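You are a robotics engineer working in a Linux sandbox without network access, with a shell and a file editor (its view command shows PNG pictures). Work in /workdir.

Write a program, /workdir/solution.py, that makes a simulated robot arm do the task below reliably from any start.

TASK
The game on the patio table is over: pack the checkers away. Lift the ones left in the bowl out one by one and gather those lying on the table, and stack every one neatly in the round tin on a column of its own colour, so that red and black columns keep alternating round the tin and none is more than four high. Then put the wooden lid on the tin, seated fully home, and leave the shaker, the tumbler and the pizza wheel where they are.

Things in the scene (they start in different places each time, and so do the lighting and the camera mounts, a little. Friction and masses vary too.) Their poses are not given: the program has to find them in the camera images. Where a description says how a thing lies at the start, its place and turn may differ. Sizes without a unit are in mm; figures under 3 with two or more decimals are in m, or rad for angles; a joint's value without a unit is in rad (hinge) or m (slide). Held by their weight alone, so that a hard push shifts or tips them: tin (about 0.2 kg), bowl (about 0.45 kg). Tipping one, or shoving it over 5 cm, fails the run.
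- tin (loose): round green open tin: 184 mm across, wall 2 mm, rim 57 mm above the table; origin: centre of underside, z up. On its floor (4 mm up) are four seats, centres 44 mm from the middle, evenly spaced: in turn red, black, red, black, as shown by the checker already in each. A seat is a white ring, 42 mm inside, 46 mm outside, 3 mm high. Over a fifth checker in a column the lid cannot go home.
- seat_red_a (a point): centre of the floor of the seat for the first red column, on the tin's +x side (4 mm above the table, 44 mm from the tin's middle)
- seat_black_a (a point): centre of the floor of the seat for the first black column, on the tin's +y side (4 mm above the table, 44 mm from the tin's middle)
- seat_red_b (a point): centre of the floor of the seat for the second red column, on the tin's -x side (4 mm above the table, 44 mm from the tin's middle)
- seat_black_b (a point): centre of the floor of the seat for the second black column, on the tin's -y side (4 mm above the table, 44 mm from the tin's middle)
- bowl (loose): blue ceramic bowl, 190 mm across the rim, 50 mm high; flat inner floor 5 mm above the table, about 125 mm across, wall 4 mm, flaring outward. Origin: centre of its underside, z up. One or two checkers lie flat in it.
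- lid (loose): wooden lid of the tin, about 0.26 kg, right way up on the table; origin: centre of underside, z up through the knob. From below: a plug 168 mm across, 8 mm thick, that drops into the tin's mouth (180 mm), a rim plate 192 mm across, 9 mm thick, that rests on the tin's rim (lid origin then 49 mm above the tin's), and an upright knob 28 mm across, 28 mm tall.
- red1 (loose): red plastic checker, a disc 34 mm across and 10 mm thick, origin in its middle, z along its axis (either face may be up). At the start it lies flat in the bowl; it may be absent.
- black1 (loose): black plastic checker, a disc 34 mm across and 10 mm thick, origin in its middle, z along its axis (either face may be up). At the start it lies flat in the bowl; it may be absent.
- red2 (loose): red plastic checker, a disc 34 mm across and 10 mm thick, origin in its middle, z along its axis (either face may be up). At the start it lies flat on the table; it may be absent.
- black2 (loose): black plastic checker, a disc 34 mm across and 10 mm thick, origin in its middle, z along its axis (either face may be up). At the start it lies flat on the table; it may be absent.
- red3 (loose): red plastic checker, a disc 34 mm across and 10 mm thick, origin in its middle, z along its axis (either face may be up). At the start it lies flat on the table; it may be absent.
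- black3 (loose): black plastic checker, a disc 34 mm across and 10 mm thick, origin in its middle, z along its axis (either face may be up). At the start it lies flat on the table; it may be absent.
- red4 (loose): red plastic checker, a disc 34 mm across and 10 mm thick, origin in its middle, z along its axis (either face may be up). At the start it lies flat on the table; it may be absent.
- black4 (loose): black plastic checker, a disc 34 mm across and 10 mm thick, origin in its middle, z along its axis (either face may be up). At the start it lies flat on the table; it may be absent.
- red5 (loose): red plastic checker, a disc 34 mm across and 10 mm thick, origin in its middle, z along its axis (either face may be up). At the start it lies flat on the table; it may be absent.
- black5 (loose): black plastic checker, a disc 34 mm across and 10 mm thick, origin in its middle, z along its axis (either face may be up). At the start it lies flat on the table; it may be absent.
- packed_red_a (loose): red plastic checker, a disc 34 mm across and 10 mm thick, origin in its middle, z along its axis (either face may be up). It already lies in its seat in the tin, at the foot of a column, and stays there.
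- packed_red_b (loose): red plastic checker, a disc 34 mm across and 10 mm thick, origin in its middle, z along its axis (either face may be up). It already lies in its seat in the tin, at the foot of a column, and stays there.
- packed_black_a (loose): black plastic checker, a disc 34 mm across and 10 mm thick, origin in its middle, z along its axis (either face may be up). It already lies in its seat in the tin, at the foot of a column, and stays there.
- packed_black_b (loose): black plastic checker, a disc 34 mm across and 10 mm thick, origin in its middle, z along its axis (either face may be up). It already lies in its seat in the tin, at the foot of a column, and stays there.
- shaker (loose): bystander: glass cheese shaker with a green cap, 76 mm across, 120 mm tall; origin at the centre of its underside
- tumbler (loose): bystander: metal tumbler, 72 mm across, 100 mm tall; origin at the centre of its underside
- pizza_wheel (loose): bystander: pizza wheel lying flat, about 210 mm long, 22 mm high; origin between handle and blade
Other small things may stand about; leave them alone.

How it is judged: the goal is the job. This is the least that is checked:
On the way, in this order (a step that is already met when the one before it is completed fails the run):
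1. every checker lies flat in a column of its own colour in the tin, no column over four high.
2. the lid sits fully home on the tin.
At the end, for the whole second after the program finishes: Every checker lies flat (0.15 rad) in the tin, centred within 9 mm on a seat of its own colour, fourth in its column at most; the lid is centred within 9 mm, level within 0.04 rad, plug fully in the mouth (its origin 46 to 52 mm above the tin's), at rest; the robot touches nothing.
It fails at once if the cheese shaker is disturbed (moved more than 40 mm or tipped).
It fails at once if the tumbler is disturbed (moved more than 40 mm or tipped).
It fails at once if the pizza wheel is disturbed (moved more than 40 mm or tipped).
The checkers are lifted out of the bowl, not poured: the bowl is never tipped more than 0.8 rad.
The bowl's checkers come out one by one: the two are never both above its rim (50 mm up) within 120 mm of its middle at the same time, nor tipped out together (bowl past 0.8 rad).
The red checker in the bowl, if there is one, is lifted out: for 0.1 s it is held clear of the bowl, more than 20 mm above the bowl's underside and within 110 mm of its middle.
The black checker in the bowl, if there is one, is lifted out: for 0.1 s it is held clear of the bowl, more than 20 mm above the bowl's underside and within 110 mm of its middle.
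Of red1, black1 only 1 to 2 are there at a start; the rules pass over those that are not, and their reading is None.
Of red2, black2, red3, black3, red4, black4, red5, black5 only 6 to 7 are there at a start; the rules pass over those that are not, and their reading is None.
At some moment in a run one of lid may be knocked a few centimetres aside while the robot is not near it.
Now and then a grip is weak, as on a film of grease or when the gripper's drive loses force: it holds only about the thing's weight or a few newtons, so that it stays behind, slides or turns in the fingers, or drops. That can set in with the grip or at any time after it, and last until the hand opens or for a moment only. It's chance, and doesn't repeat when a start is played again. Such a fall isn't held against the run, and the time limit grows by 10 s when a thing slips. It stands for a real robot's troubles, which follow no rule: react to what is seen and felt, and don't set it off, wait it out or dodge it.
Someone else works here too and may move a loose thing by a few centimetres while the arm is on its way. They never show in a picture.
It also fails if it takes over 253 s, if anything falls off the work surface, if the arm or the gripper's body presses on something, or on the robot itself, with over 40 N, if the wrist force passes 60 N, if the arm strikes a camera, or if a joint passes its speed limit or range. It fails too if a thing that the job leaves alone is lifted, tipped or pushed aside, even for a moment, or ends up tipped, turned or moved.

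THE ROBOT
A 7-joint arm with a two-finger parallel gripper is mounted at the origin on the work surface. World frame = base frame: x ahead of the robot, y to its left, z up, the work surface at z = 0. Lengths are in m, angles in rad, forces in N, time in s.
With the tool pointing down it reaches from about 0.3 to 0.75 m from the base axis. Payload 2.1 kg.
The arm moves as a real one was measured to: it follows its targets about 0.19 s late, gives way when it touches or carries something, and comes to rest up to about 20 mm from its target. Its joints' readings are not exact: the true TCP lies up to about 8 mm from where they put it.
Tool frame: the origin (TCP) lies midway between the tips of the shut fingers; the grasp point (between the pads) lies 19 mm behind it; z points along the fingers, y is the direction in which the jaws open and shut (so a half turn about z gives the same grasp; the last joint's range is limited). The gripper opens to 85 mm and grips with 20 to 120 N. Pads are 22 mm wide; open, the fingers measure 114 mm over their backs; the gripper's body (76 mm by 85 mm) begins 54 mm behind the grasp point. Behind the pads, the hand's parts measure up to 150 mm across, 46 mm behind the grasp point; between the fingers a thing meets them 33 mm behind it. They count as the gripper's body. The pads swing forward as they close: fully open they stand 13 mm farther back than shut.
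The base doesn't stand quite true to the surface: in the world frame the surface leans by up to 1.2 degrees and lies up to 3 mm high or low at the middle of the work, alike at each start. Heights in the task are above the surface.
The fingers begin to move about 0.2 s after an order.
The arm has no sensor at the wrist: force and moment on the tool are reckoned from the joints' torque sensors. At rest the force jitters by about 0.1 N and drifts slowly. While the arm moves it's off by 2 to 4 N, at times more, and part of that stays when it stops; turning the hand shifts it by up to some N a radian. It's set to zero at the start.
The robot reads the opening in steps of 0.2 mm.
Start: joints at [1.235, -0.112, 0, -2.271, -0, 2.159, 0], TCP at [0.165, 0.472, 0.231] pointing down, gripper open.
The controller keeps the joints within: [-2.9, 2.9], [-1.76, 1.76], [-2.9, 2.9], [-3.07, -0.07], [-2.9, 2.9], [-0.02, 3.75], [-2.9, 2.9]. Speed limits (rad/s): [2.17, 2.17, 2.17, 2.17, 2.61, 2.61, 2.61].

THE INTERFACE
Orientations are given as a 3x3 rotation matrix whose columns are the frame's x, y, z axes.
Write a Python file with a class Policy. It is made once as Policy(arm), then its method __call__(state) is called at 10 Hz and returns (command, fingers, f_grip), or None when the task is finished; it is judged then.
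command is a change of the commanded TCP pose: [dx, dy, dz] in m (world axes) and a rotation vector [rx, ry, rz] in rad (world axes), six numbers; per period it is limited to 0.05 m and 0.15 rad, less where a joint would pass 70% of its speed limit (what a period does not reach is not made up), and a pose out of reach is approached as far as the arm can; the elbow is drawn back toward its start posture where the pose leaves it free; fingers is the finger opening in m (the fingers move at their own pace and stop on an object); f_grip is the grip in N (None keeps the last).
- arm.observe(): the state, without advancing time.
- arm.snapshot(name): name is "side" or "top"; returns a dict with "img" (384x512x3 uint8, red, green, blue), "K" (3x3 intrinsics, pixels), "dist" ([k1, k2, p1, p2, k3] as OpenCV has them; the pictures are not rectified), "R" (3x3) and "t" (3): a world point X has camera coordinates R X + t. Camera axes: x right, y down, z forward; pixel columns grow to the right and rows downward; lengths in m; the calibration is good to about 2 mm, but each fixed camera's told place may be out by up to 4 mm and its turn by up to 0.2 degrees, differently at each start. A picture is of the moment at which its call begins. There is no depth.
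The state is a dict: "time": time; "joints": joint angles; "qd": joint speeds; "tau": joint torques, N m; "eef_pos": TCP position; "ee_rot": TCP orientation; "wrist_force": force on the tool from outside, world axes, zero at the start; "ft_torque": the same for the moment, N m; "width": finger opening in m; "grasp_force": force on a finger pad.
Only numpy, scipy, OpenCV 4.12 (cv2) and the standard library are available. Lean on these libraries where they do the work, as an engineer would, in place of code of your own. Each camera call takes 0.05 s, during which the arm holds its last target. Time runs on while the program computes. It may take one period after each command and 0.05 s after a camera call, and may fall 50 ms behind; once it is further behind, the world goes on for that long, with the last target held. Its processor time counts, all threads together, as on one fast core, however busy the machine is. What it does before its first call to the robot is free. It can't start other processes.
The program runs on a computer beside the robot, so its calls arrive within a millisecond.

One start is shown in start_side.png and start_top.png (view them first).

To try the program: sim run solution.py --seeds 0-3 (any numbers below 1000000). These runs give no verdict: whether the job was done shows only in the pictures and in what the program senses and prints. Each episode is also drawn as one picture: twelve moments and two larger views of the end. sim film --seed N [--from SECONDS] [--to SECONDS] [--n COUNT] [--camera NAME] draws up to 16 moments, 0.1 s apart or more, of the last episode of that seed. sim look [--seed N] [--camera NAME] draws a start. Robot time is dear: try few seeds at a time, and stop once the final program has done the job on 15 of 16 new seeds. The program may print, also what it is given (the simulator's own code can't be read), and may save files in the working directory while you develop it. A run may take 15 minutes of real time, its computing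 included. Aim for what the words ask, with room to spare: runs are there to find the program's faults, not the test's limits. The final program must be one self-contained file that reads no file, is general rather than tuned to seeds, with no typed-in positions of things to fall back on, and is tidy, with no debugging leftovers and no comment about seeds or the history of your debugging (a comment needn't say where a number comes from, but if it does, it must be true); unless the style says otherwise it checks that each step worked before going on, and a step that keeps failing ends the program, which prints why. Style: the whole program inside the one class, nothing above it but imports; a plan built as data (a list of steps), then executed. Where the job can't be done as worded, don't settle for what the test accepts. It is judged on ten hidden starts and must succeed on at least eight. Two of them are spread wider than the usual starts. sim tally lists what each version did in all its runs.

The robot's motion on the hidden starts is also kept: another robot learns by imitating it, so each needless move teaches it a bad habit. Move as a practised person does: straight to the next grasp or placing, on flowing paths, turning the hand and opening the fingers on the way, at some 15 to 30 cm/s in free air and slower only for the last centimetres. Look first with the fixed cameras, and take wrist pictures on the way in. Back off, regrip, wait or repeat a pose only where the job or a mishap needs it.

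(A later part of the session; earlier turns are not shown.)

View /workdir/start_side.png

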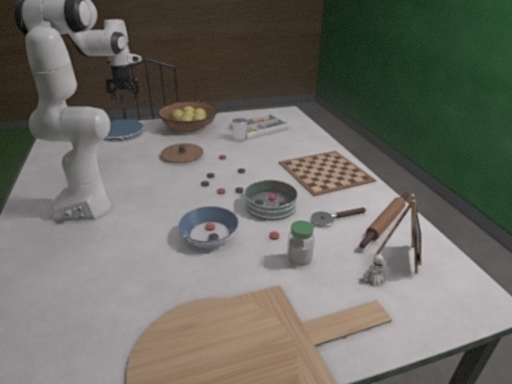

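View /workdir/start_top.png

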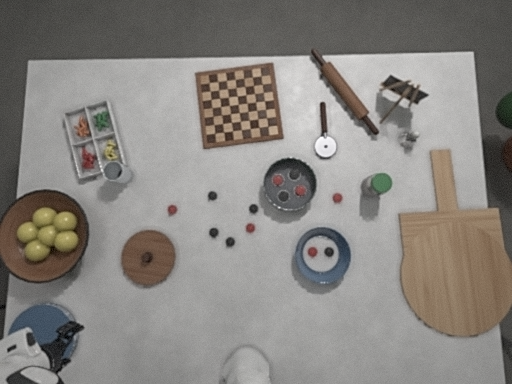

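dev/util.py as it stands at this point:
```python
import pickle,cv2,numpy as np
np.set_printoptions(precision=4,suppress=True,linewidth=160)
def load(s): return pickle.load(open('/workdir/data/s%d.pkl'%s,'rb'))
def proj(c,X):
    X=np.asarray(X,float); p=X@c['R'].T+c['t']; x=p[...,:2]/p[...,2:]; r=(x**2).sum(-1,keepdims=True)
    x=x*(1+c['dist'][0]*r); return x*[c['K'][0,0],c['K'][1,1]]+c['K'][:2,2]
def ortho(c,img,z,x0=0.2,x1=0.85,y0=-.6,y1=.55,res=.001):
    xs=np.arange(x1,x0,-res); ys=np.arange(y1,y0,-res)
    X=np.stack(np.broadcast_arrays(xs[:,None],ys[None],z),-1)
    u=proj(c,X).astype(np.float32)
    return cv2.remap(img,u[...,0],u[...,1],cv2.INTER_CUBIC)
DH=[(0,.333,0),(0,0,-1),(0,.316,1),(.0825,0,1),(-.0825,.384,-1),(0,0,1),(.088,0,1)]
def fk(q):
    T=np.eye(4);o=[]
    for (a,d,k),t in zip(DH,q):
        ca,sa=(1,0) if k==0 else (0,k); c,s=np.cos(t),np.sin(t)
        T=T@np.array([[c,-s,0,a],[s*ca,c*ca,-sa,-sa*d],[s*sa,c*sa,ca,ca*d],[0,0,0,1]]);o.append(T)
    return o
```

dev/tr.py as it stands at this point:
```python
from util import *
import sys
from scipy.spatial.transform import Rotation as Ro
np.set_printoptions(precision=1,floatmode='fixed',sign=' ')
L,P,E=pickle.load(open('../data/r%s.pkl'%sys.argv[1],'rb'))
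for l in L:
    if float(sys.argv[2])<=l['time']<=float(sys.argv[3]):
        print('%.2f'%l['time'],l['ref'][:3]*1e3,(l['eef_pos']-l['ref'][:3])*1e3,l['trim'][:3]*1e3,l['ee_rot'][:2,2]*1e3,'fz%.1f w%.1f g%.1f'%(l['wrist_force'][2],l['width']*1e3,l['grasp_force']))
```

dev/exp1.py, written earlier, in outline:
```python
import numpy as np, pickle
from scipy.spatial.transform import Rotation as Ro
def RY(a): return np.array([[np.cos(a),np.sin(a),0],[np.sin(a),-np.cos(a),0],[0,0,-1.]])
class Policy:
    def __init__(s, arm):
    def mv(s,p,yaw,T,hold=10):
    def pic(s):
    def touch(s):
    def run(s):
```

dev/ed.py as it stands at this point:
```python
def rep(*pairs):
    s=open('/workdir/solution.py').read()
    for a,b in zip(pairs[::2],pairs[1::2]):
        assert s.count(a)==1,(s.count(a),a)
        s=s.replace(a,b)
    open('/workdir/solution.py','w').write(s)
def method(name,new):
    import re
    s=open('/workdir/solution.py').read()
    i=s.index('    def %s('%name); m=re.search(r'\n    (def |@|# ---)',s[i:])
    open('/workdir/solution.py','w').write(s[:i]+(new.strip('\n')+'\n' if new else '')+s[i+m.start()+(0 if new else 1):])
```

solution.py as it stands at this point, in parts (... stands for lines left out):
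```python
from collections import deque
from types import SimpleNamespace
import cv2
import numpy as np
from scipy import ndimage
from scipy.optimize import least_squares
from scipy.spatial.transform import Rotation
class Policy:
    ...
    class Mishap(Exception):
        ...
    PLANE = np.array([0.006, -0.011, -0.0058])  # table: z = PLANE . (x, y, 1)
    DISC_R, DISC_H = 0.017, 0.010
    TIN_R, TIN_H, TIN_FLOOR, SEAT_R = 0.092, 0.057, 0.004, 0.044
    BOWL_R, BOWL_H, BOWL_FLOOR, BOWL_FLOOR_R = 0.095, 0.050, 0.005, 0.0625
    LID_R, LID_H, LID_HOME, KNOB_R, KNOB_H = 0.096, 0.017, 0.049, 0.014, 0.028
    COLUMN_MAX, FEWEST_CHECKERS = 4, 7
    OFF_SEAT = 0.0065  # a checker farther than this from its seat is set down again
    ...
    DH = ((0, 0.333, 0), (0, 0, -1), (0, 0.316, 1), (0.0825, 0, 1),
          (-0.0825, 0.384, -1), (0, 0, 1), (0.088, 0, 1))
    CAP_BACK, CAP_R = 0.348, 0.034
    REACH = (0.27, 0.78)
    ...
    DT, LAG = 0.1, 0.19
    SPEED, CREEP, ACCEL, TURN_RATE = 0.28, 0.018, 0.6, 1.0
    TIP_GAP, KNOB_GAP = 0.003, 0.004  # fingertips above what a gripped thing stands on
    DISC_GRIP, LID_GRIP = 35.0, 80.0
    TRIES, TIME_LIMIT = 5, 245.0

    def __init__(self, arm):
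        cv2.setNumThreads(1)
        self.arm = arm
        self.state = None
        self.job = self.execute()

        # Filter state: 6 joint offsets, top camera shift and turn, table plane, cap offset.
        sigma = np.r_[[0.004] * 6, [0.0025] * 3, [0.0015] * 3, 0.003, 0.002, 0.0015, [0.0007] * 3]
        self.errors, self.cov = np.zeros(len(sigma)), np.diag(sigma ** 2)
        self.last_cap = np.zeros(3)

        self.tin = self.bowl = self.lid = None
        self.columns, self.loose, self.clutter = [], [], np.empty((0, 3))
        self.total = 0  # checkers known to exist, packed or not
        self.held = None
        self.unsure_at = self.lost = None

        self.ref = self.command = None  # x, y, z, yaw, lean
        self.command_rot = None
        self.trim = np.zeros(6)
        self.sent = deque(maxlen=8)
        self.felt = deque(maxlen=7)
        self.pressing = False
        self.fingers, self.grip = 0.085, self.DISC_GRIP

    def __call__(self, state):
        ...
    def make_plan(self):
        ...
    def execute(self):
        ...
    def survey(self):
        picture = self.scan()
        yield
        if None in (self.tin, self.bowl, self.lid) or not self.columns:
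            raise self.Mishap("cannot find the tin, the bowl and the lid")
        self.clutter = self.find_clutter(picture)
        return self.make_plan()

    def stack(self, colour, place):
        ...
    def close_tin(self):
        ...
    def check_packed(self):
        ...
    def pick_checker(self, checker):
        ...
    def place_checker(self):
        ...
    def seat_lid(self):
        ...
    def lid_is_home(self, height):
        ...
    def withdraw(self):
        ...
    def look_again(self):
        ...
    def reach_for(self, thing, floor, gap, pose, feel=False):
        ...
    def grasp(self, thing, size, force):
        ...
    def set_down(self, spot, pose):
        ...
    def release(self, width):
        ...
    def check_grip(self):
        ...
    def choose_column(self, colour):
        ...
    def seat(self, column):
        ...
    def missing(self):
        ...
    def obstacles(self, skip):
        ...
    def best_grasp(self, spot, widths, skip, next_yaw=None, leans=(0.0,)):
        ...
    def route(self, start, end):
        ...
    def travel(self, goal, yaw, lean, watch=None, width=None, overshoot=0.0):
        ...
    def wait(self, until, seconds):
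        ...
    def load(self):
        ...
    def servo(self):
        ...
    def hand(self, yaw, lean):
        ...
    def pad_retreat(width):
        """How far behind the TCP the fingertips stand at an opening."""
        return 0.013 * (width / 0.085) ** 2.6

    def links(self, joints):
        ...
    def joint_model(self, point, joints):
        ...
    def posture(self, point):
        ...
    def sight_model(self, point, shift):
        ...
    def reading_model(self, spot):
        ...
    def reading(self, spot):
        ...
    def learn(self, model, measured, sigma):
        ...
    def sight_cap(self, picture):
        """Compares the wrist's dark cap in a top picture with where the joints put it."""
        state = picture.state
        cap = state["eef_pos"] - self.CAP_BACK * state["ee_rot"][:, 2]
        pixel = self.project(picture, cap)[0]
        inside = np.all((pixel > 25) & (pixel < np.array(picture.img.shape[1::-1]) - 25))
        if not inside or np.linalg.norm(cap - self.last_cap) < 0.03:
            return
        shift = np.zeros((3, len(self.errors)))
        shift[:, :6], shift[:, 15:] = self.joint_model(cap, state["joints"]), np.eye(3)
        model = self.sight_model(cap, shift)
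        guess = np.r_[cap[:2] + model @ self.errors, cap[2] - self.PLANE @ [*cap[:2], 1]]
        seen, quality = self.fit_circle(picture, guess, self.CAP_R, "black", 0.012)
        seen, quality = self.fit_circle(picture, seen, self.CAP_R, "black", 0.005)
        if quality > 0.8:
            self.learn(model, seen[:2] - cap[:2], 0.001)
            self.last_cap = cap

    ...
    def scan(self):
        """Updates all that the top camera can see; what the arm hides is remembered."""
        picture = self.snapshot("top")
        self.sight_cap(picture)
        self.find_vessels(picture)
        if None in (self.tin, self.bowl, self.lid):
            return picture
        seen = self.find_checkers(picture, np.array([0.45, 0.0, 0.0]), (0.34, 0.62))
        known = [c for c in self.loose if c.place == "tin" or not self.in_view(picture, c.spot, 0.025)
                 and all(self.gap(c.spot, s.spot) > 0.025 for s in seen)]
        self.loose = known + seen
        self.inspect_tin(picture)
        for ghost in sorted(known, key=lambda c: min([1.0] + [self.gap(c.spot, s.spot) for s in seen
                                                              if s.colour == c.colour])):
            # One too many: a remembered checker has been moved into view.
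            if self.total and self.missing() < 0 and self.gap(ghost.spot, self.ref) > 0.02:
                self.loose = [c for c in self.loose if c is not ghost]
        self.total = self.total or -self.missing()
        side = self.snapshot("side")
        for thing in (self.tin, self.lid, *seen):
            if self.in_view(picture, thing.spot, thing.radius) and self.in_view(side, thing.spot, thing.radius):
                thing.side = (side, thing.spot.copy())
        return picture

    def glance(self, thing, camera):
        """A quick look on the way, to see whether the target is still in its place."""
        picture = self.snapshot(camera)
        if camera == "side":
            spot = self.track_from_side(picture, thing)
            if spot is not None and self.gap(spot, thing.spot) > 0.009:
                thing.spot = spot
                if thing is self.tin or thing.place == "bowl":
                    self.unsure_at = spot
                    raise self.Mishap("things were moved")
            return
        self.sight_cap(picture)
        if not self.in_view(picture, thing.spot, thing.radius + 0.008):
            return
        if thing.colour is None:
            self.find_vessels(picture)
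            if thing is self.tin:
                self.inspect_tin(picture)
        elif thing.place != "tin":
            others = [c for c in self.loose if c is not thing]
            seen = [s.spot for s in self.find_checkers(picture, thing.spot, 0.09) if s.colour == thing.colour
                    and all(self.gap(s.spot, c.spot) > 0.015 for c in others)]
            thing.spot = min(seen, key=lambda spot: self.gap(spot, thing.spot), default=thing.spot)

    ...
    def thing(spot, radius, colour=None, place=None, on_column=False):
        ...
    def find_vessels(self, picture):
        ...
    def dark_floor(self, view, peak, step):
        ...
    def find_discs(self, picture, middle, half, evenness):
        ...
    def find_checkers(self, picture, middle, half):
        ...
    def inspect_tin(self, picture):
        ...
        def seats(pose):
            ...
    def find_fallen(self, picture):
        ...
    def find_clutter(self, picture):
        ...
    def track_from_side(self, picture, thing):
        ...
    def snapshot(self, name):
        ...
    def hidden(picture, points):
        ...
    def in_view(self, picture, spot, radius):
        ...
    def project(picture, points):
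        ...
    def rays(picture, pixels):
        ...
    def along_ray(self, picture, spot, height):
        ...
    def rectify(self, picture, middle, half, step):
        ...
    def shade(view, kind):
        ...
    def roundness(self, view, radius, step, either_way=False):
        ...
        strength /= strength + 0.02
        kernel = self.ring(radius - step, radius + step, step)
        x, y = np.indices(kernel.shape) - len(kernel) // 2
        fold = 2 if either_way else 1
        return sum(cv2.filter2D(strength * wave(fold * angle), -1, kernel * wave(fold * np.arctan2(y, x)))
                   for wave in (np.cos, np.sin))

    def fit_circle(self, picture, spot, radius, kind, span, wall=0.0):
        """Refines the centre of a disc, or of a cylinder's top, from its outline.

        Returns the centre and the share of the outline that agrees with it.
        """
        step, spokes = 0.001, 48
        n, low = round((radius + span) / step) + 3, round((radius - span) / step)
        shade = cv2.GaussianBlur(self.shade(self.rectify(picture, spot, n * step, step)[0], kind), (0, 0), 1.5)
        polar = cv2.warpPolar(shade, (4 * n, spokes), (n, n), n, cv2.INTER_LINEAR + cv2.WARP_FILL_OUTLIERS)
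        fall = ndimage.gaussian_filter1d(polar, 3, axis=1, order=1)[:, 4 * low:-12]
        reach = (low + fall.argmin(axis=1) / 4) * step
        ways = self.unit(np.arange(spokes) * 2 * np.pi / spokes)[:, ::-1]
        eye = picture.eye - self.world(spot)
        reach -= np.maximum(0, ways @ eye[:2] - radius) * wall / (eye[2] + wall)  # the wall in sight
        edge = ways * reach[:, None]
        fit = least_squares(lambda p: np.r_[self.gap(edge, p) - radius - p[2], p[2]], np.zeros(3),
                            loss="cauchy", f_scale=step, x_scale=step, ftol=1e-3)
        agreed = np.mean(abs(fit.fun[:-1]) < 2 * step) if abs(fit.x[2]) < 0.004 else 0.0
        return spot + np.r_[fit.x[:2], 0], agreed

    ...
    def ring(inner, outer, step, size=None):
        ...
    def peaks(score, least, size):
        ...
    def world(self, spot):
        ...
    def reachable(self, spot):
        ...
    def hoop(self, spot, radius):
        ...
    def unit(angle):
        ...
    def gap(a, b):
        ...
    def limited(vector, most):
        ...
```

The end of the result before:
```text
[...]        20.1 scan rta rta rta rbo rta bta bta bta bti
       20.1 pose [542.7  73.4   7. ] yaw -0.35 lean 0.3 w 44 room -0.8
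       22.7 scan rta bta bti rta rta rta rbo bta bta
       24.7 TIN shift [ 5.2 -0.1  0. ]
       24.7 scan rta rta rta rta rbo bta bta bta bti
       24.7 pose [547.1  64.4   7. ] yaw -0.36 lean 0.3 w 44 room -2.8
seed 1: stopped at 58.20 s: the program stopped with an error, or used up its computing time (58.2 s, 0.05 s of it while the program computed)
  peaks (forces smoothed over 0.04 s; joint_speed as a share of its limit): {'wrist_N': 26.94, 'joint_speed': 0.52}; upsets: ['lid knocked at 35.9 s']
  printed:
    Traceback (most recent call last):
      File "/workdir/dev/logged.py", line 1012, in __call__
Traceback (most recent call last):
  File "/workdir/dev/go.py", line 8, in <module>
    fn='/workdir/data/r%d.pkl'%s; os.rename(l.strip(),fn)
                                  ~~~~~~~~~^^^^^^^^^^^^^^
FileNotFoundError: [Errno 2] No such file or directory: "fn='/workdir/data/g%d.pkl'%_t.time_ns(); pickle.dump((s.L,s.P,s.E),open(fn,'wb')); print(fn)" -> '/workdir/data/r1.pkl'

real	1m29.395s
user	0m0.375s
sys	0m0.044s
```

```bash
cd /workdir/dev; ls -la ../data | grep -v ' s[0-9]'; df -h /workdir | tail -1; cat > pv.py <<'E'
from util import *
import sys
L,P,E=loadrun(sys.argv[1]); t0,t1=map(float,sys.argv[2:4]); X=np.r_[[float(a) for a in sys.argv[4:6]],.02]
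o=[]
for p in P:
    if t0<=p['state']['time']<=t1 and (len(sys.argv)<7 or p['name']==sys.argv[6]):
        a=cv2.resize(cv2.getRectSubPix(p['img'],(76,76),tuple(proj(p,X))),None,fx=4,fy=4,interpolation=cv2.INTER_CUBIC)
        a=((a/255.)**.75*255).astype('uint8')
        cv2.putText(a,'%.1f'%p['state']['time'],(3,16),0,.6,(255,255,0),2); o.append(a)
if len(o)>15: o=[o[i] for i in np.linspace(0,len(o)-1,15).astype(int)]
while len(o)%5:o.append(o[0]*0)
cv2.imwrite('v.png',np.vstack([np.hstack(o[i:i+5]) for i in range(0,len(o),5)])[...,::-1])
E
cat >> util.py <<'E'
def loadrun(s):
    L,P,E=pickle.load(open('/workdir/data/r%s.pkl'%s,'rb'))
    for p in P:
        if p['img'].ndim==1: p['img']=cv2.imdecode(p['img'],1)
    return L,P,E
E
python3 tr.py 0 3 4.8; python3 pv.py 0 2.8 7 .44 .266
```

View /workdir/dev/v.png

```text
total 290576
drwxr-xr-x 2 agent agent     4096 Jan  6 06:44 .
drwxr-xr-x 5 agent agent     4096 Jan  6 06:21 ..
-rw-r--r-- 1 agent agent 12084377 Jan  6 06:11 exp1.pkl
-rw-r--r-- 1 agent agent 67108864 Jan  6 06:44 g1799217890965585386.pkl
-rw-r--r-- 1 agent agent 48869781 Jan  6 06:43 r0.pkl
-rw-r--r-- 1 agent agent 56125565 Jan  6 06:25 r1.pkl
/dev/vda        252G  2.7G   79G   4% /
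3.11 [ 439.7  266.1    6.7] [-1.5 -6.2 12.9] [ 6.4  1.7 -3.9] [ -2.3 -24.9] fz-1.0 w49.9 g0.0
3.21 [ 439.7  266.1    3.3] [-1.8 -5.9 10.1] [ 7.0  3.3 -3.7] [ -1.7 -24.0] fz-0.2 w49.9 g0.0
3.36 [ 439.7  266.2    0.9] [ 0.8 -3.6  8.3] [ 6.3  4.2 -4.5] [  5.4 -18.2] fz0.8 w49.9 g0.1
3.46 [439.7 266.2  -0.9] [ 1.1 -2.6  8.0] [ 5.9  4.8 -5.2] [  4.6 -16.6] fz1.3 w49.9 g0.1
3.56 [439.7 266.2  -2.7] [ 0.3 -1.6  6.5] [ 6.1  5.1 -5.6] [  3.4 -15.5] fz0.2 w49.9 g0.0
3.66 [ 442.2  266.3    5.0] [-3.0 -1.0 -5.0] [ 6.4  5.3 -5.4] [  2.6 -14.8] fz17.9 w49.9 g11.3
3.76 [ 442.2  266.3    5.0] [-1.6  0.2 -4.8] [ 5.7  4.9 -6.2] [  5.9 -10.8] fz1.8 w49.9 g1.1
3.86 [ 442.2  266.3    5.0] [-0.8  0.7 -4.6] [ 5.9  4.6 -5.3] [ 5.9 -8.6] fz-0.5 w49.9 g0.0
4.06 [ 442.2  266.3    5.0] [ 2.3  1.6 -3.0] [ 4.5  3.9 -4.3] [ 9.9 -3.6] fz1.3 w36.8 g1.0
4.16 [ 442.2  266.3    5.0] [ 4.5  2.0 -1.9] [ 2.6  3.2 -4.0] [12.5 -1.3] fz1.3 w21.7 g0.8
4.26 [ 442.2  266.3    5.0] [ 4.9  2.3 -1.6] [ 1.1  2.4 -3.6] [ 12.8   0.0] fz2.4 w9.4 g39.0
4.36 [ 442.2  266.3    5.0] [ 4.9  2.3 -1.7] [-0.4  1.7 -3.0] [ 12.3   0.6] fz4.0 w9.4 g40.4
4.46 [ 442.2  266.3    5.0] [ 4.1  3.1 -1.9] [-1.6  0.5 -2.5] [ 11.1   1.5] fz1.7 w22.7 g1.0
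4.56 [ 442.2  266.3    5.0] [ 2.1  3.8 -2.7] [-1.8 -0.9 -1.5] [ 8.7  0.9] fz0.1 w37.8 g0.0
4.66 [ 442.2  266.3   11.0] [ 0.7  3.5 -9.5] [-1.8 -1.9 -0.4] [ 7.2 -1.5] fz-0.2 w46.0 g0.0
```

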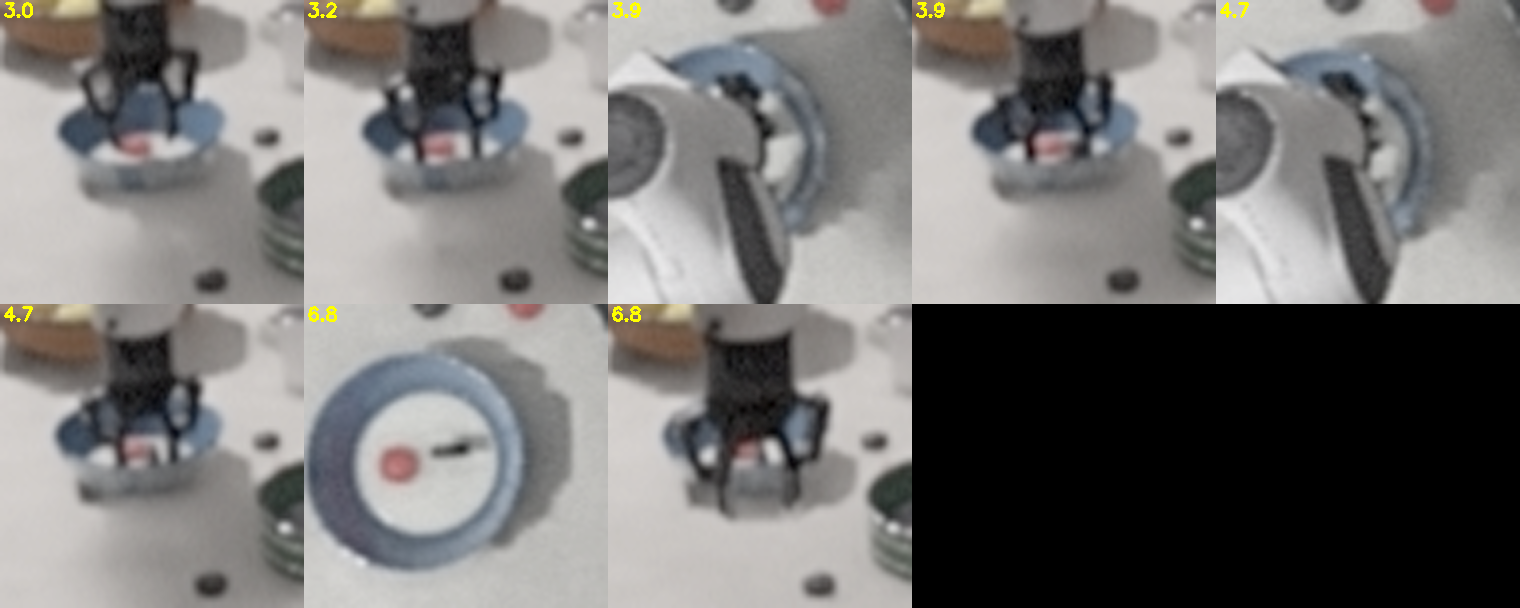

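```bash
cd /workdir/dev; rm ../data/g*.pkl; cp ../data/r0.pkl ../data/ra.pkl; cp ../data/r1.pkl ../data/rb.pkl; cat > fr.py <<'E'
from util import *
from exp1 import RY
from scipy.spatial.transform import Rotation as Ro
from scipy.optimize import least_squares
L,P=pickle.load(open('../data/exp1.pkl','rb'))
def jac(q,p):
    F=np.array(fk(q)); return np.r_[np.cross(F[:,:3,2],p-F[:,:3,3]).T,F[:,:3,2].T]
t=np.array([l['time'] for l in L]); ts=np.r_[t[1:]-.1,t[-1]]
R0=Ro.from_matrix(L[0]['ee_rot'])
rows=[]
for k,l in enumerate(L):
    if k<5 or k>len(L)-2 or l['grasp_force']>0: continue
    idx=np.searchsorted(ts,t[k]-.19+np.linspace(-.095,.095,20))-1
    cp=np.mean([L[i]['cp'] for i in idx],0); cy=np.mean([L[i]['cy'] for i in idx])
    z=(Ro.from_rotvec([0,0,cy-1.235])*R0).as_matrix()[:,2]
    b=np.r_[cp-l['eef_pos'],np.cross(l['ee_rot'][:,2],z)[:2]]
    rows.append((b,jac(l['joints'],l['eef_pos']),(l['joints']-L[k-1]['joints'])/(t[k]-t[k-1]),(L[k+1]['qd']-L[k-1]['qd'])/.2,t[k]))
B,J,V,A,T=map(np.array,zip(*rows))
W=np.array([1,1,1,.3,.3])
print('raw',B.std(0)*1e3)
for name in('joint','hybrid'):
  for d in(.0003,.001,.003):
    S=np.zeros_like(V)
    for k in range(1,len(V)): S[k]=S[k-1]+(np.sign(V[k])-S[k-1])*(1-np.exp(-abs(V[k])*.1/d))
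    G=J if name=='joint' else J@np.linalg.inv(np.diag([40,30,50,25,35,25,10.])+J.transpose(0,2,1)@np.diag([750,750,750,15,15,15.])@J)
    X=np.concatenate([G*S[:,None],J*V[:,None],J*A[:,None],G],2)[:,:5]
    X=X[...,[i for i in range(28) if i%7!=6]]
    c=np.linalg.lstsq((X*W[:,None]).reshape(-1,24),(B*W).ravel())[0]; print(name,d,(B-X@c).std(0)*1e3); 
    if d==.001: print(c.reshape(4,6))
E
python3 fr.py; cat > cap.py <<'E'
import sys; sys.path.insert(0,'/workdir')
from util import *
from solution import Policy
from types import SimpleNamespace as N
np.set_printoptions(precision=1,floatmode='fixed',sign=' ')
for r in sys.argv[1:]:
    L,P,E=loadrun(r); p=Policy(None)
    for d in P[:45]:
        if d['name']!='top': continue
        pic=N(**d); p.top_eye=pic.eye; st=pic.state
        cap=st['eef_pos']-p.CAP_BACK*st['ee_rot'][:,2]; g=np.r_[cap[:2],cap[2]-p.PLANE@[*cap[:2],1]]
        s,q=p.fit_circle(pic,g,p.CAP_R,'black',.012); s,q=p.fit_circle(pic,s,p.CAP_R,'black',.005)
        p.sight_cap(pic)
        print(r,'%.1f'%st['time'],cap*1e3,(s-g)[:2]*1e3,round(q,2),p.reading_model(np.array([.44,.266,0]))@p.errors*1e3)
E
python3 cap.py a b
```

```text
raw [ 5.533   3.3334  5.5008 12.4789 11.6178]
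joint 0.0003 [2.9443 1.7212 2.6679 4.6642 7.0601]
joint 0.001 [3.007  1.7996 2.7041 5.1587 7.496 ]
[[ 0.0029  0.0024  0.0021  0.0003  0.0169  0.0067]
 [ 0.0267  0.1204  0.0234  0.1069  0.0387  0.1362]
 [ 0.01    0.0118  0.003   0.0063 -0.0108  0.0079]
 [ 0.0191 -0.0044 -0.021  -0.002   0.0057  0.0093]]
joint 0.003 [3.0305 1.9352 2.7531 5.4055 7.8185]
hybrid 0.0003 [2.4587 2.0443 2.2078 5.0823 6.5703]
hybrid 0.001 [2.5579 2.1233 2.2727 5.6153 7.0918]
[[ 0.5204  1.1629  0.8832  0.4341  0.8249  0.4581]
 [ 0.0212  0.0935  0.0196  0.0831  0.0845  0.1061]
 [ 0.008   0.0115  0.0054  0.0061 -0.0046  0.007 ]
 [ 0.3187 -1.5024 -2.9425  1.7572  0.1668  1.0642]]
hybrid 0.003 [2.6253 2.3419 2.3377 5.707  7.4373]
a 0.0 [ 165.0  472.7  576.0] [-6.9 -0.2] 0.35 [ 0.0  0.0  0.0]
a 0.5 [ 165.2  472.6  575.8] [-8.6 -1.1] 0.42 [ 0.0  0.0  0.0]
a 1.0 [ 223.9  441.1  571.2] [ 6.3  3.4] 0.48 [ 0.0  0.0  0.0]
a 1.5 [ 316.8  366.6  574.1] [ 1.1  1.5] 0.54 [ 0.0  0.0  0.0]
a 2.0 [ 395.6  288.7  573.3] [ 1.7  0.4] 0.85 [-1.5 -0.2  0.1]
a 2.5 [ 436.1  268.6  480.7] [ 0.9 -0.5] 0.85 [-0.8  0.2  0.5]
a 3.9 [ 439.3  270.0  348.4] [ 0.5 -0.0] 0.88 [-0.3  0.1  0.7]
a 4.7 [ 440.4  270.4  349.5] [ 0.1 -0.4] 0.94 [-0.3  0.1  0.7]
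a 6.8 [395.1 -58.2 483.6] [-1.5 -1.0] 1.0 [-1.1  0.4 -0.3]
a 7.2 [391.3 -62.6 483.3] [-1.9 -0.8] 1.0 [-1.1  0.4 -0.3]
a 7.7 [ 421.3    0.3  480.7] [-1.1 -0.6] 1.0 [-1.1  0.4 -0.3]
a 8.2 [ 493.9   51.8  474.9] [ 0.1 -0.2] 0.83 [-1.1  0.3 -0.4]
a 8.7 [ 575.1   86.6  457.5] [ 0.3  0.5] 0.0 [-1.1  0.3 -0.4]
a 9.2 [ 636.1   82.7  399.0] [ 5.6 -0.2] 0.67 [-1.1  0.3 -0.4]
a 9.3 [ 645.4   74.5  379.0] [ 4.8 -0.3] 0.65 [-1.1  0.3 -0.4]
a 11.2 [ 349.0 -212.0  476.2] [-2.6 -1.6] 0.83 [-1.4  0.3 -0.7]
a 11.6 [ 326.1 -223.3  477.9] [-3.0 -1.4] 0.94 [-1.4  0.3 -0.7]
a 12.1 [ 372.2 -157.4  481.1] [-2.4 -1.3] 0.96 [-1.5  0.3 -0.7]
a 12.6 [467.4 -68.8 479.7] [-1.1 -1.0] 1.0 [-1.5  0.3 -0.8]
a 13.1 [ 562.4   10.4  473.3] [ 5.2 -1.4] 0.62 [-1.5  0.3 -0.8]
a 13.6 [ 635.3   52.5  399.8] [ 1.7 -0.8] 0.0 [-1.5  0.3 -0.8]
a 13.8 [ 647.1   50.0  378.2] [ 0.7 -1.5] 0.0 [-1.5  0.3 -0.8]
a 15.8 [ 345.0 -208.8  473.6] [-2.9 -1.5] 0.9 [-1.6  0.3 -0.8]
b 0.0 [ 165.0  472.7  576.0] [ 6.0 -0.0] 0.52 [ 0.0  0.0  0.0]
b 0.5 [ 165.4  472.5  576.0] [ 1.8 -6.0] 0.4 [ 0.0  0.0  0.0]
b 1.0 [ 228.0  453.1  575.1] [ 4.0  4.3] 0.46 [ 0.0  0.0  0.0]
b 1.5 [ 337.0  428.3  575.1] [ 5.8 -3.9] 0.5 [ 0.0  0.0  0.0]
b 2.0 [ 443.5  408.3  575.2] [ 0.9  1.1] 0.75 [ 0.0  0.0  0.0]
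b 2.5 [ 520.1  398.6  504.4] [-1.6  0.4] 0.6 [ 0.0  0.0  0.0]
b 3.0 [ 527.1  406.0  395.3] [-1.6 -0.8] 0.0 [ 0.0  0.0  0.0]
b 4.0 [ 526.0  401.3  346.8] [-2.0  0.3] 0.92 [ 1.9 -0.4  0.2]
b 4.6 [ 526.4  400.4  350.7] [-1.7  0.3] 0.81 [ 1.9 -0.4  0.2]
b 5.1 [ 525.0  403.4  414.5] [-1.7  0.1] 0.85 [ 1.9 -0.3  0.3]
b 5.6 [ 559.7  335.4  483.3] [-2.0 -0.1] 0.96 [ 1.9 -0.2  0.0]
b 6.1 [ 609.7  231.0  480.6] [-2.6 -0.4] 0.88 [ 1.9 -0.1 -0.3]
b 6.6 [ 651.0  156.1  438.1] [-3.0 -0.0] 0.98 [ 2.3 -0.2 -0.0]
b 9.8 [ 661.7  166.5  362.0] [-3.0  0.1] 0.98 [ 2.5 -0.2  0.2]
b 12.2 [ 252.5  315.0  483.3] [-1.3 -0.8] 0.81 [ 2.5 -0.2  0.2]
b 12.5 [ 239.3  314.3  483.4] [-1.4  0.0] 0.71 [ 2.5 -0.2  0.2]
b 13.0 [ 302.1  280.9  484.4] [-2.3 -0.3] 0.92 [ 2.4 -0.1 -0.0]
b 13.5 [ 410.7  241.7  482.0] [-2.6 -0.3] 1.0 [ 2.4 -0.0 -0.2]
b 14.0 [ 516.6  207.9  480.5] [-2.6  0.0] 0.94 [ 2.4 -0.1 -0.2]
b 14.5 [ 621.5  173.2  471.9] [-2.8 -0.1] 1.0 [ 2.4 -0.1 -0.2]
b 17.9 [ 659.9  166.3  362.7] [-3.0  0.4] 1.0 [ 2.5 -0.1 -0.0]
```

```bash
cd /workdir/dev; python3 - <<'E'
from ed import *
rep('''        # Filter state: 6 joint offsets, top camera shift and turn, table plane, cap offset.
        sigma = np.r_[[0.004] * 6, [0.0025] * 3, [0.0015] * 3, 0.003, 0.002, 0.0015, [0.0007] * 3]
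''','''        # Filter state: 6 joint offsets, shift and turn of the top and of the side camera,
        # the table's plane, and a bias in the sighting of the cap and of the gripper.
        camera = [0.0025] * 3 + [0.0015] * 3
        sigma = np.r_[[0.005] * 6, camera, camera, 0.003, 0.002, 0.0015, [0.0007] * 6]
''','self.last_cap = np.zeros(3)','self.top_eye, self.last_sighted = None, {"top": np.zeros(3), "side": np.zeros(3)}',
'return 0.013 * (width / 0.085) ** 2.6','return 0.0572 - np.sqrt(0.0575 ** 2 - (width / 2 - 0.0057) ** 2)',
'np.linalg.norm(cap - self.last_cap)','np.linalg.norm(cap - self.last_sighted["top"])','self.last_cap = cap\n','''self.last_sighted["top"] = cap

    def sight_gripper(self, picture):
        """Compares the gripper's outline in a side picture with where the joints put it."""
        state = picture.state
        tcp, rot = state["eef_pos"], state["ee_rot"]
        if tcp[2] > 0.16 or np.linalg.norm(tcp - self.last_sighted["side"]) < 0.015:
            return
        middle = tcp - 0.06 * rot[:, 2]
        shift = np.zeros((3, len(self.errors)))
        shift[:, :6], shift[:, 24:] = self.joint_model(middle, state["joints"]), np.eye(3)
        solids = [tcp + solid @ rot.T for solid in self.gripper_solids(state["width"])]
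        if self.sight_from_side(picture, middle, shift, solids, "black", 0.55):
            self.last_sighted["side"] = tcp

    def sight_checkers(self, picture):
        """Ties the side camera to the top one by the checkers that both see."""
        for checker in self.loose:
            if checker.place == "table":
                solid = np.vstack([self.hoop(checker.spot + [0, 0, h], self.DISC_R) for h in (0, self.DISC_H)])
                self.sight_from_side(picture, self.world(checker.spot), self.spot_model(checker.spot),
                                     [self.world(solid)], checker.colour, 0.7)

    def sight_from_side(self, picture, point, shift, solids, kind, least):
        """Learns from one outline in a side picture, if it is clear and not wildly off."""
        shift[:, 12:15], shift[:, 15:18] = np.eye(3), np.cross(np.eye(3), point - picture.eye).T
        to_pixels = (self.project(picture, point + 0.001 * np.eye(3)) - self.project(picture, point)).T / 0.001
        model, sigma = to_pixels @ shift, 0.3
        seen, quality = self.match_outline(picture, solids, kind)
        doubt = np.sqrt(np.diag(model @ self.cov @ model.T) + sigma ** 2)
        good = quality > least and np.all(abs(seen - model @ self.errors) < 3 * doubt)
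        if good:
            self.learn(model, seen, sigma)
        return good

    def gripper_solids(self, width):
        """The gripper as convex pieces, each a set of corners in the tool frame."""
        def bar(a, b, half_x, radius):
            ends = np.vstack([end + radius * self.unit(np.arange(8) * np.pi / 4) for end in (a, b)])
            return np.vstack([np.c_[np.full(16, x), ends] for x in (half_x, -half_x)])

        # One finger's pivots, as (distance from the axis, distance behind the TCP).
        tip = np.array([width / 2, self.pad_retreat(width)])
        heel, elbow = tip + [0.0075, 0.0445], tip + [0.0255, 0.051]
        root = np.array([0.0306, 0.1077])
        knuckle = root + 0.0317 * self.unit(np.arcsin((width / 2 - 0.0057) / 0.0575) - 0.58)
        finger = [bar(tip + [0.005, 0.004], tip + [0.006, 0.04], 0.011, 0.005),
                  bar(heel, np.array([0.0132, 0.1017]), 0.019, 0.005), bar(heel, elbow, 0.0135, 0.005),
                  bar(elbow, knuckle, 0.0135, 0.005), bar(knuckle, root, 0.011, 0.005)]
        body = [np.vstack([self.hoop(np.array([0, 0, back]), 0.0375) for back in (0.125, 0.172)]),
                bar(np.array([-0.025, 0.1]), np.array([0.025, 0.1]), 0.022, 0.012)]
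        return [piece * [1, side, -1] for piece in finger for side in (1, -1)] + [p * [1, 1, -1] for p in body]
''','shift[:, 15:] = self.joint_model(cap','shift[:, 21:24] = self.joint_model(cap',
'''    def fit_circle(''','''    def match_outline(self, picture, solids, kind):
        """The shift in pixels that lays the solids' outline on the picture's edges, and how well."""
        zoom, search = 4, 5
        corners = [self.project(picture, solid) for solid in solids]
        x, y, w, h = cv2.boundingRect(np.float32(np.vstack(corners)))
        origin, size = np.array([x, y]) - 2, np.array([w, h]) + 5
        shape = np.zeros(size[::-1] * zoom, np.float32)
        for points in corners:
            cv2.fillConvexPoly(shape, cv2.convexHull(np.int32((points - origin) * zoom * 16)), 1.0, shift=4)
        view = cv2.warpAffine(picture.img, zoom * np.c_[np.eye(2), search - origin],
                              tuple((size + 2 * search) * zoom), flags=cv2.INTER_CUBIC)
        wanted, edges = (np.dstack(np.gradient(cv2.GaussianBlur(image, (0, 0), 2.5)))
                         for image in (shape, self.shade(np.float32(view), kind)))
        edges /= np.linalg.norm(edges, axis=2, keepdims=True) + 0.08
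        score = cv2.matchTemplate(edges, wanted, cv2.TM_CCORR_NORMED)
        _, quality, _, best = cv2.minMaxLoc(cv2.resize(score, None, fx=5, fy=5, interpolation=cv2.INTER_CUBIC))
        return (np.array(best) - 2) / (5 * zoom) - search, quality

    def fit_circle(''',
'''        side = self.snapshot("side")
''','''        side = self.snapshot("side")
        self.sight_gripper(side)
''','''        if camera == "side":
''','''        if camera == "side":
            self.sight_gripper(picture)
''','''        self.clutter = self.find_clutter(picture)
''','''        self.clutter = self.find_clutter(picture)
        self.sight_checkers(self.snapshot("side"))
''')
method('reading_model','''
    def spot_model(self, spot):
        """How a spot's true place depends on the filter's state."""
        model = np.zeros((3, len(self.errors)))
        model[2, 18:21] = spot[0] - np.mean(self.REACH), spot[1], 1
        model[:2] = -self.sight_model(self.world(spot), model)
        return model

    def reading_model(self, spot):
        """How the TCP reading that reaches a spot depends on the filter's state."""
        point, model = self.world(spot), self.spot_model(spot)
        model[:, :6] = -self.joint_model(point, self.posture(point))
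        return model
''')
E
cat > cap.py <<'E'
import sys,time; sys.path.insert(0,'/workdir')
from util import *
from solution import Policy
from types import SimpleNamespace as N
np.set_printoptions(precision=2,floatmode='fixed',sign=' ')
class Arm:
    def __init__(s,P): s.P=P
    def observe(s): return s.P[0]['state']
    def snapshot(s,n): return {k:s.P[n=='side'][k] for k in('img','K','R','t','dist')}
class Q(Policy):
    def match_outline(s,*a):
        r=super().match_outline(*a); print('%.1f'%a[0].state['time'],a[0].state['eef_pos'],a[2],r[0],round(r[1],2),end=' '); return r
    def sight_from_side(s,*a):
        r=super().sight_from_side(*a); M=s.reading_model(np.array([.5,.2,0])); print(r,M@s.errors*1e3,np.sqrt(np.diag(M@s.cov@M.T))*1e3); return r
for r in sys.argv[1:]:
    L,P,E=loadrun(r); p=Q(Arm(P)); p(L[0]);p(L[0])
    for d in P[2:50]:
        pic=N(**d); (p.sight_cap if d['name']=='top' else p.sight_gripper)(pic)
    print(p.errors*1e3)
E
python3 cap.py a b
```

```text
0.0 [ 0.16  0.47  0.23] red [-0.30  0.65] 0.77 True [-0.72 -0.51 -0.24] [ 4.44  5.02  3.52]
0.0 [ 0.16  0.47  0.23] red [-0.30  1.10] 0.73 True [-0.91 -0.95 -0.30] [ 4.43  4.98  3.52]
0.0 [ 0.16  0.47  0.23] red [-3.15 -0.85] 0.4 False [-0.91 -0.95 -0.30] [ 4.43  4.98  3.52]
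0.0 [ 0.16  0.47  0.23] red [-0.20  0.55] 0.72 True [-0.60 -0.60 -0.21] [ 4.41  4.97  3.52]
0.0 [ 0.16  0.47  0.23] black [-0.20  1.35] 0.74 True [-0.55 -0.44 -0.34] [ 4.41  4.97  3.52]
0.0 [ 0.16  0.47  0.23] black [-0.20  0.90] 0.77 True [-0.55 -0.41 -0.35] [ 4.41  4.96  3.52]
0.0 [ 0.16  0.47  0.23] black [-0.60  0.45] 0.72 True [-0.61 -0.75 -0.32] [ 4.40  4.95  3.52]
2.7 [ 0.44  0.26  0.08] black [-0.90  3.10] 0.37 False [-0.45  0.26  0.36] [ 3.39  1.79  3.30]
3.0 [ 0.44  0.26  0.03] black [-1.15  1.60] 0.4 False [-0.45  0.26  0.36] [ 3.39  1.79  3.30]
3.2 [ 0.44  0.26  0.01] black [-1.15  2.15] 0.38 False [-0.45  0.26  0.36] [ 3.39  1.79  3.30]
3.9 [ 0.44  0.27  0.00] black [-1.35  1.90] 0.37 False [-0.01  0.12  0.65] [ 2.86  1.71  2.91]
4.7 [ 0.44  0.27  0.00] black [-0.90  2.25] 0.37 False [-0.01  0.12  0.65] [ 2.86  1.71  2.91]
6.8 [ 0.39 -0.06  0.14] black [-1.45  2.05] 0.42 False [-1.12  0.88 -0.73] [ 2.50  1.57  2.53]
7.4 [ 0.40 -0.05  0.13] black [-1.55  2.55] 0.41 False [-1.12  0.88 -0.73] [ 2.50  1.57  2.53]
7.9 [ 0.45 -0.01  0.13] black [-1.90  2.85] 0.44 False [-1.07  0.90 -0.74] [ 2.49  1.55  2.52]
8.4 [ 0.49  0.02  0.13] black [-1.90  1.30] 0.43 False [-1.18  0.71 -0.84] [ 2.47  1.53  2.51]
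8.9 [ 0.53  0.05  0.10] black [-1.10  0.70] 0.35 False [-1.18  0.71 -0.84] [ 2.47  1.53  2.51]
9.4 [ 0.53  0.06  0.05] black [-1.70  5.10] 0.32 False [-1.18  0.71 -0.84] [ 2.47  1.53  2.51]
11.3 [ 0.33 -0.22  0.13] black [-0.65 -0.10] 0.34 False [-1.57  0.84 -1.23] [ 2.43  1.52  2.47]
11.8 [ 0.34 -0.21  0.13] black [-0.80 -0.15] 0.36 False [-1.57  0.84 -1.23] [ 2.43  1.52  2.47]
12.3 [ 0.40 -0.12  0.13] black [-1.35 -0.35] 0.36 False [-1.63  0.88 -1.29] [ 2.43  1.51  2.47]
12.8 [ 0.46 -0.03  0.13] black [-1.10 -0.60] 0.33 False [-1.64  0.84 -1.32] [ 2.42  1.51  2.47]
13.3 [ 0.52  0.06  0.12] black [-0.70 -0.45] 0.38 False [-1.64  0.84 -1.32] [ 2.42  1.51  2.47]
13.9 [ 0.54  0.08  0.05] black [-0.60  1.10] 0.29 False [-1.64  0.84 -1.32] [ 2.42  1.51  2.47]
15.9 [ 0.34 -0.21  0.13] black [-1.75 -0.15] 0.31 False [-1.72  0.88 -1.41] [ 2.42  1.51  2.46]
16.4 [ 0.34 -0.19  0.13] black [-2.20 -0.15] 0.33 False [-1.72  0.88 -1.41] [ 2.42  1.51  2.46]
16.9 [ 0.41 -0.11  0.14] black [-2.15 -0.10] 0.34 False [-1.74  0.89 -1.42] [ 2.42  1.51  2.46]
[-2.44 -1.49 -3.14  0.77  1.19  0.87 -0.52  1.37  1.52  0.08  0.25 -0.66 -1.16 -0.47 -1.17 -0.31  0.54  0.78 -0.42  0.45 -0.39 -0.13  0.07  0.11  0.00  0.00
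  0.00]
0.0 [ 0.16  0.47  0.23] red [ 0.35  0.45] 0.77 True [ 0.45 -0.58 -0.22] [ 4.44  5.04  3.52]
0.0 [ 0.16  0.47  0.23] red [ 1.05  1.20] 0.74 True [ 0.79 -1.99 -0.45] [ 4.42  4.99  3.52]
0.0 [ 0.16  0.47  0.23] red [ 1.00  1.60] 0.73 True [ 0.70 -2.61 -0.50] [ 4.41  4.96  3.52]
0.0 [ 0.16  0.47  0.23] black [ 0.35  0.90] 0.75 True [ 0.59 -2.73 -0.52] [ 4.40  4.95  3.51]
0.0 [ 0.16  0.47  0.23] black [ 0.40  0.35] 0.73 True [ 0.55 -2.88 -0.48] [ 4.40  4.95  3.51]
0.0 [ 0.16  0.47  0.23] black [ 0.40  1.55] 0.75 True [ 0.40 -3.08 -0.53] [ 4.39  4.94  3.51]
0.0 [ 0.16  0.47  0.23] black [ 0.10  0.55] 0.58 False [ 0.40 -3.08 -0.53] [ 4.39  4.94  3.51]
2.7 [ 0.53  0.39  0.10] black [-0.70  1.60] 0.34 False [ 0.40 -3.08 -0.53] [ 4.39  4.94  3.51]
3.2 [ 0.53  0.39  0.02] black [-1.10  1.15] 0.38 False [ 0.40 -3.08 -0.53] [ 4.39  4.94  3.51]
3.5 [ 0.53  0.39  0.01] black [-1.10 -0.35] 0.37 False [ 0.40 -3.08 -0.53] [ 4.39  4.94  3.51]
4.1 [ 0.53  0.40 -0.00] black [-1.15 -0.15] 0.32 False [ 2.59 -2.01  0.52] [ 2.78  2.05  3.11]
4.9 [ 0.53  0.40  0.02] black [-0.95  0.90] 0.34 False [ 2.59 -2.01  0.52] [ 2.78  2.05  3.11]
5.4 [ 0.54  0.39  0.12] black [-0.70  0.90] 0.31 False [ 2.54 -1.93  0.56] [ 2.74  1.96  3.11]
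5.9 [ 0.59  0.28  0.13] black [-1.45  1.10] 0.38 False [ 2.44 -1.61  0.25] [ 2.73  1.85  3.03]
6.4 [ 0.64  0.18  0.13] black [-1.35  1.40] 0.47 False [ 2.12 -1.07 -0.51] [ 2.64  1.72  2.87]
6.9 [ 0.65  0.16  0.05] black [-1.35  0.60] 0.43 False [ 2.08 -0.89 -0.71] [ 2.51  1.65  2.70]
7.1 [ 0.65  0.16  0.03] black [-1.15  1.10] 0.39 False [ 2.08 -0.89 -0.71] [ 2.51  1.65  2.70]
9.8 [ 0.66  0.16  0.01] black [-1.25  1.40] 0.37 False [ 2.14 -0.86 -0.66] [ 2.40  1.63  2.54]
12.2 [ 0.25  0.30  0.14] black [-1.05  2.35] 0.45 False [ 2.14 -0.86 -0.66] [ 2.40  1.63  2.54]
12.7 [ 0.26  0.30  0.14] black [-1.05  1.70] 0.46 False [ 2.14 -0.86 -0.66] [ 2.40  1.63  2.54]
13.2 [ 0.36  0.26  0.14] black [-1.05  1.55] 0.45 False [ 1.96 -0.69 -1.37] [ 2.39  1.61  2.35]
13.7 [ 0.47  0.23  0.13] black [-1.05  1.35] 0.41 False [ 1.93 -0.64 -1.55] [ 2.38  1.58  2.30]
14.2 [ 0.58  0.19  0.13] black [-1.35  1.45] 0.47 False [ 1.96 -0.68 -1.50] [ 2.37  1.56  2.29]
14.7 [ 0.66  0.16  0.08] black [-1.45  0.65] 0.45 False [ 1.94 -0.66 -1.52] [ 2.37  1.56  2.28]
15.0 [ 0.66  0.16  0.04] black [-1.15  1.10] 0.43 False [ 1.94 -0.66 -1.52] [ 2.37  1.56  2.28]
15.2 [ 0.67  0.16  0.03] black [-1.15  1.45] 0.37 False [ 1.94 -0.66 -1.52] [ 2.37  1.56  2.28]
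17.9 [ 0.66  0.16  0.01] black [-1.30  1.40] 0.34 False [ 2.06 -0.68 -1.39] [ 2.33  1.55  2.24]
20.4 [ 0.25  0.30  0.14] black [-1.25  2.50] 0.45 False [ 2.06 -0.68 -1.39] [ 2.33  1.55  2.24]
20.9 [ 0.26  0.30  0.14] black [-0.95  1.85] 0.46 False [ 2.06 -0.68 -1.39] [ 2.33  1.55  2.24]
[-1.26 -2.39 -1.14 -1.93  0.06  0.85 -1.75  1.25 -2.33  1.09  0.46  0.19 -1.01 -2.57 -0.29  0.15  0.40  0.17 -0.33  1.93 -1.06 -0.22 -0.10  0.03  0.00  0.00
  0.00]
```

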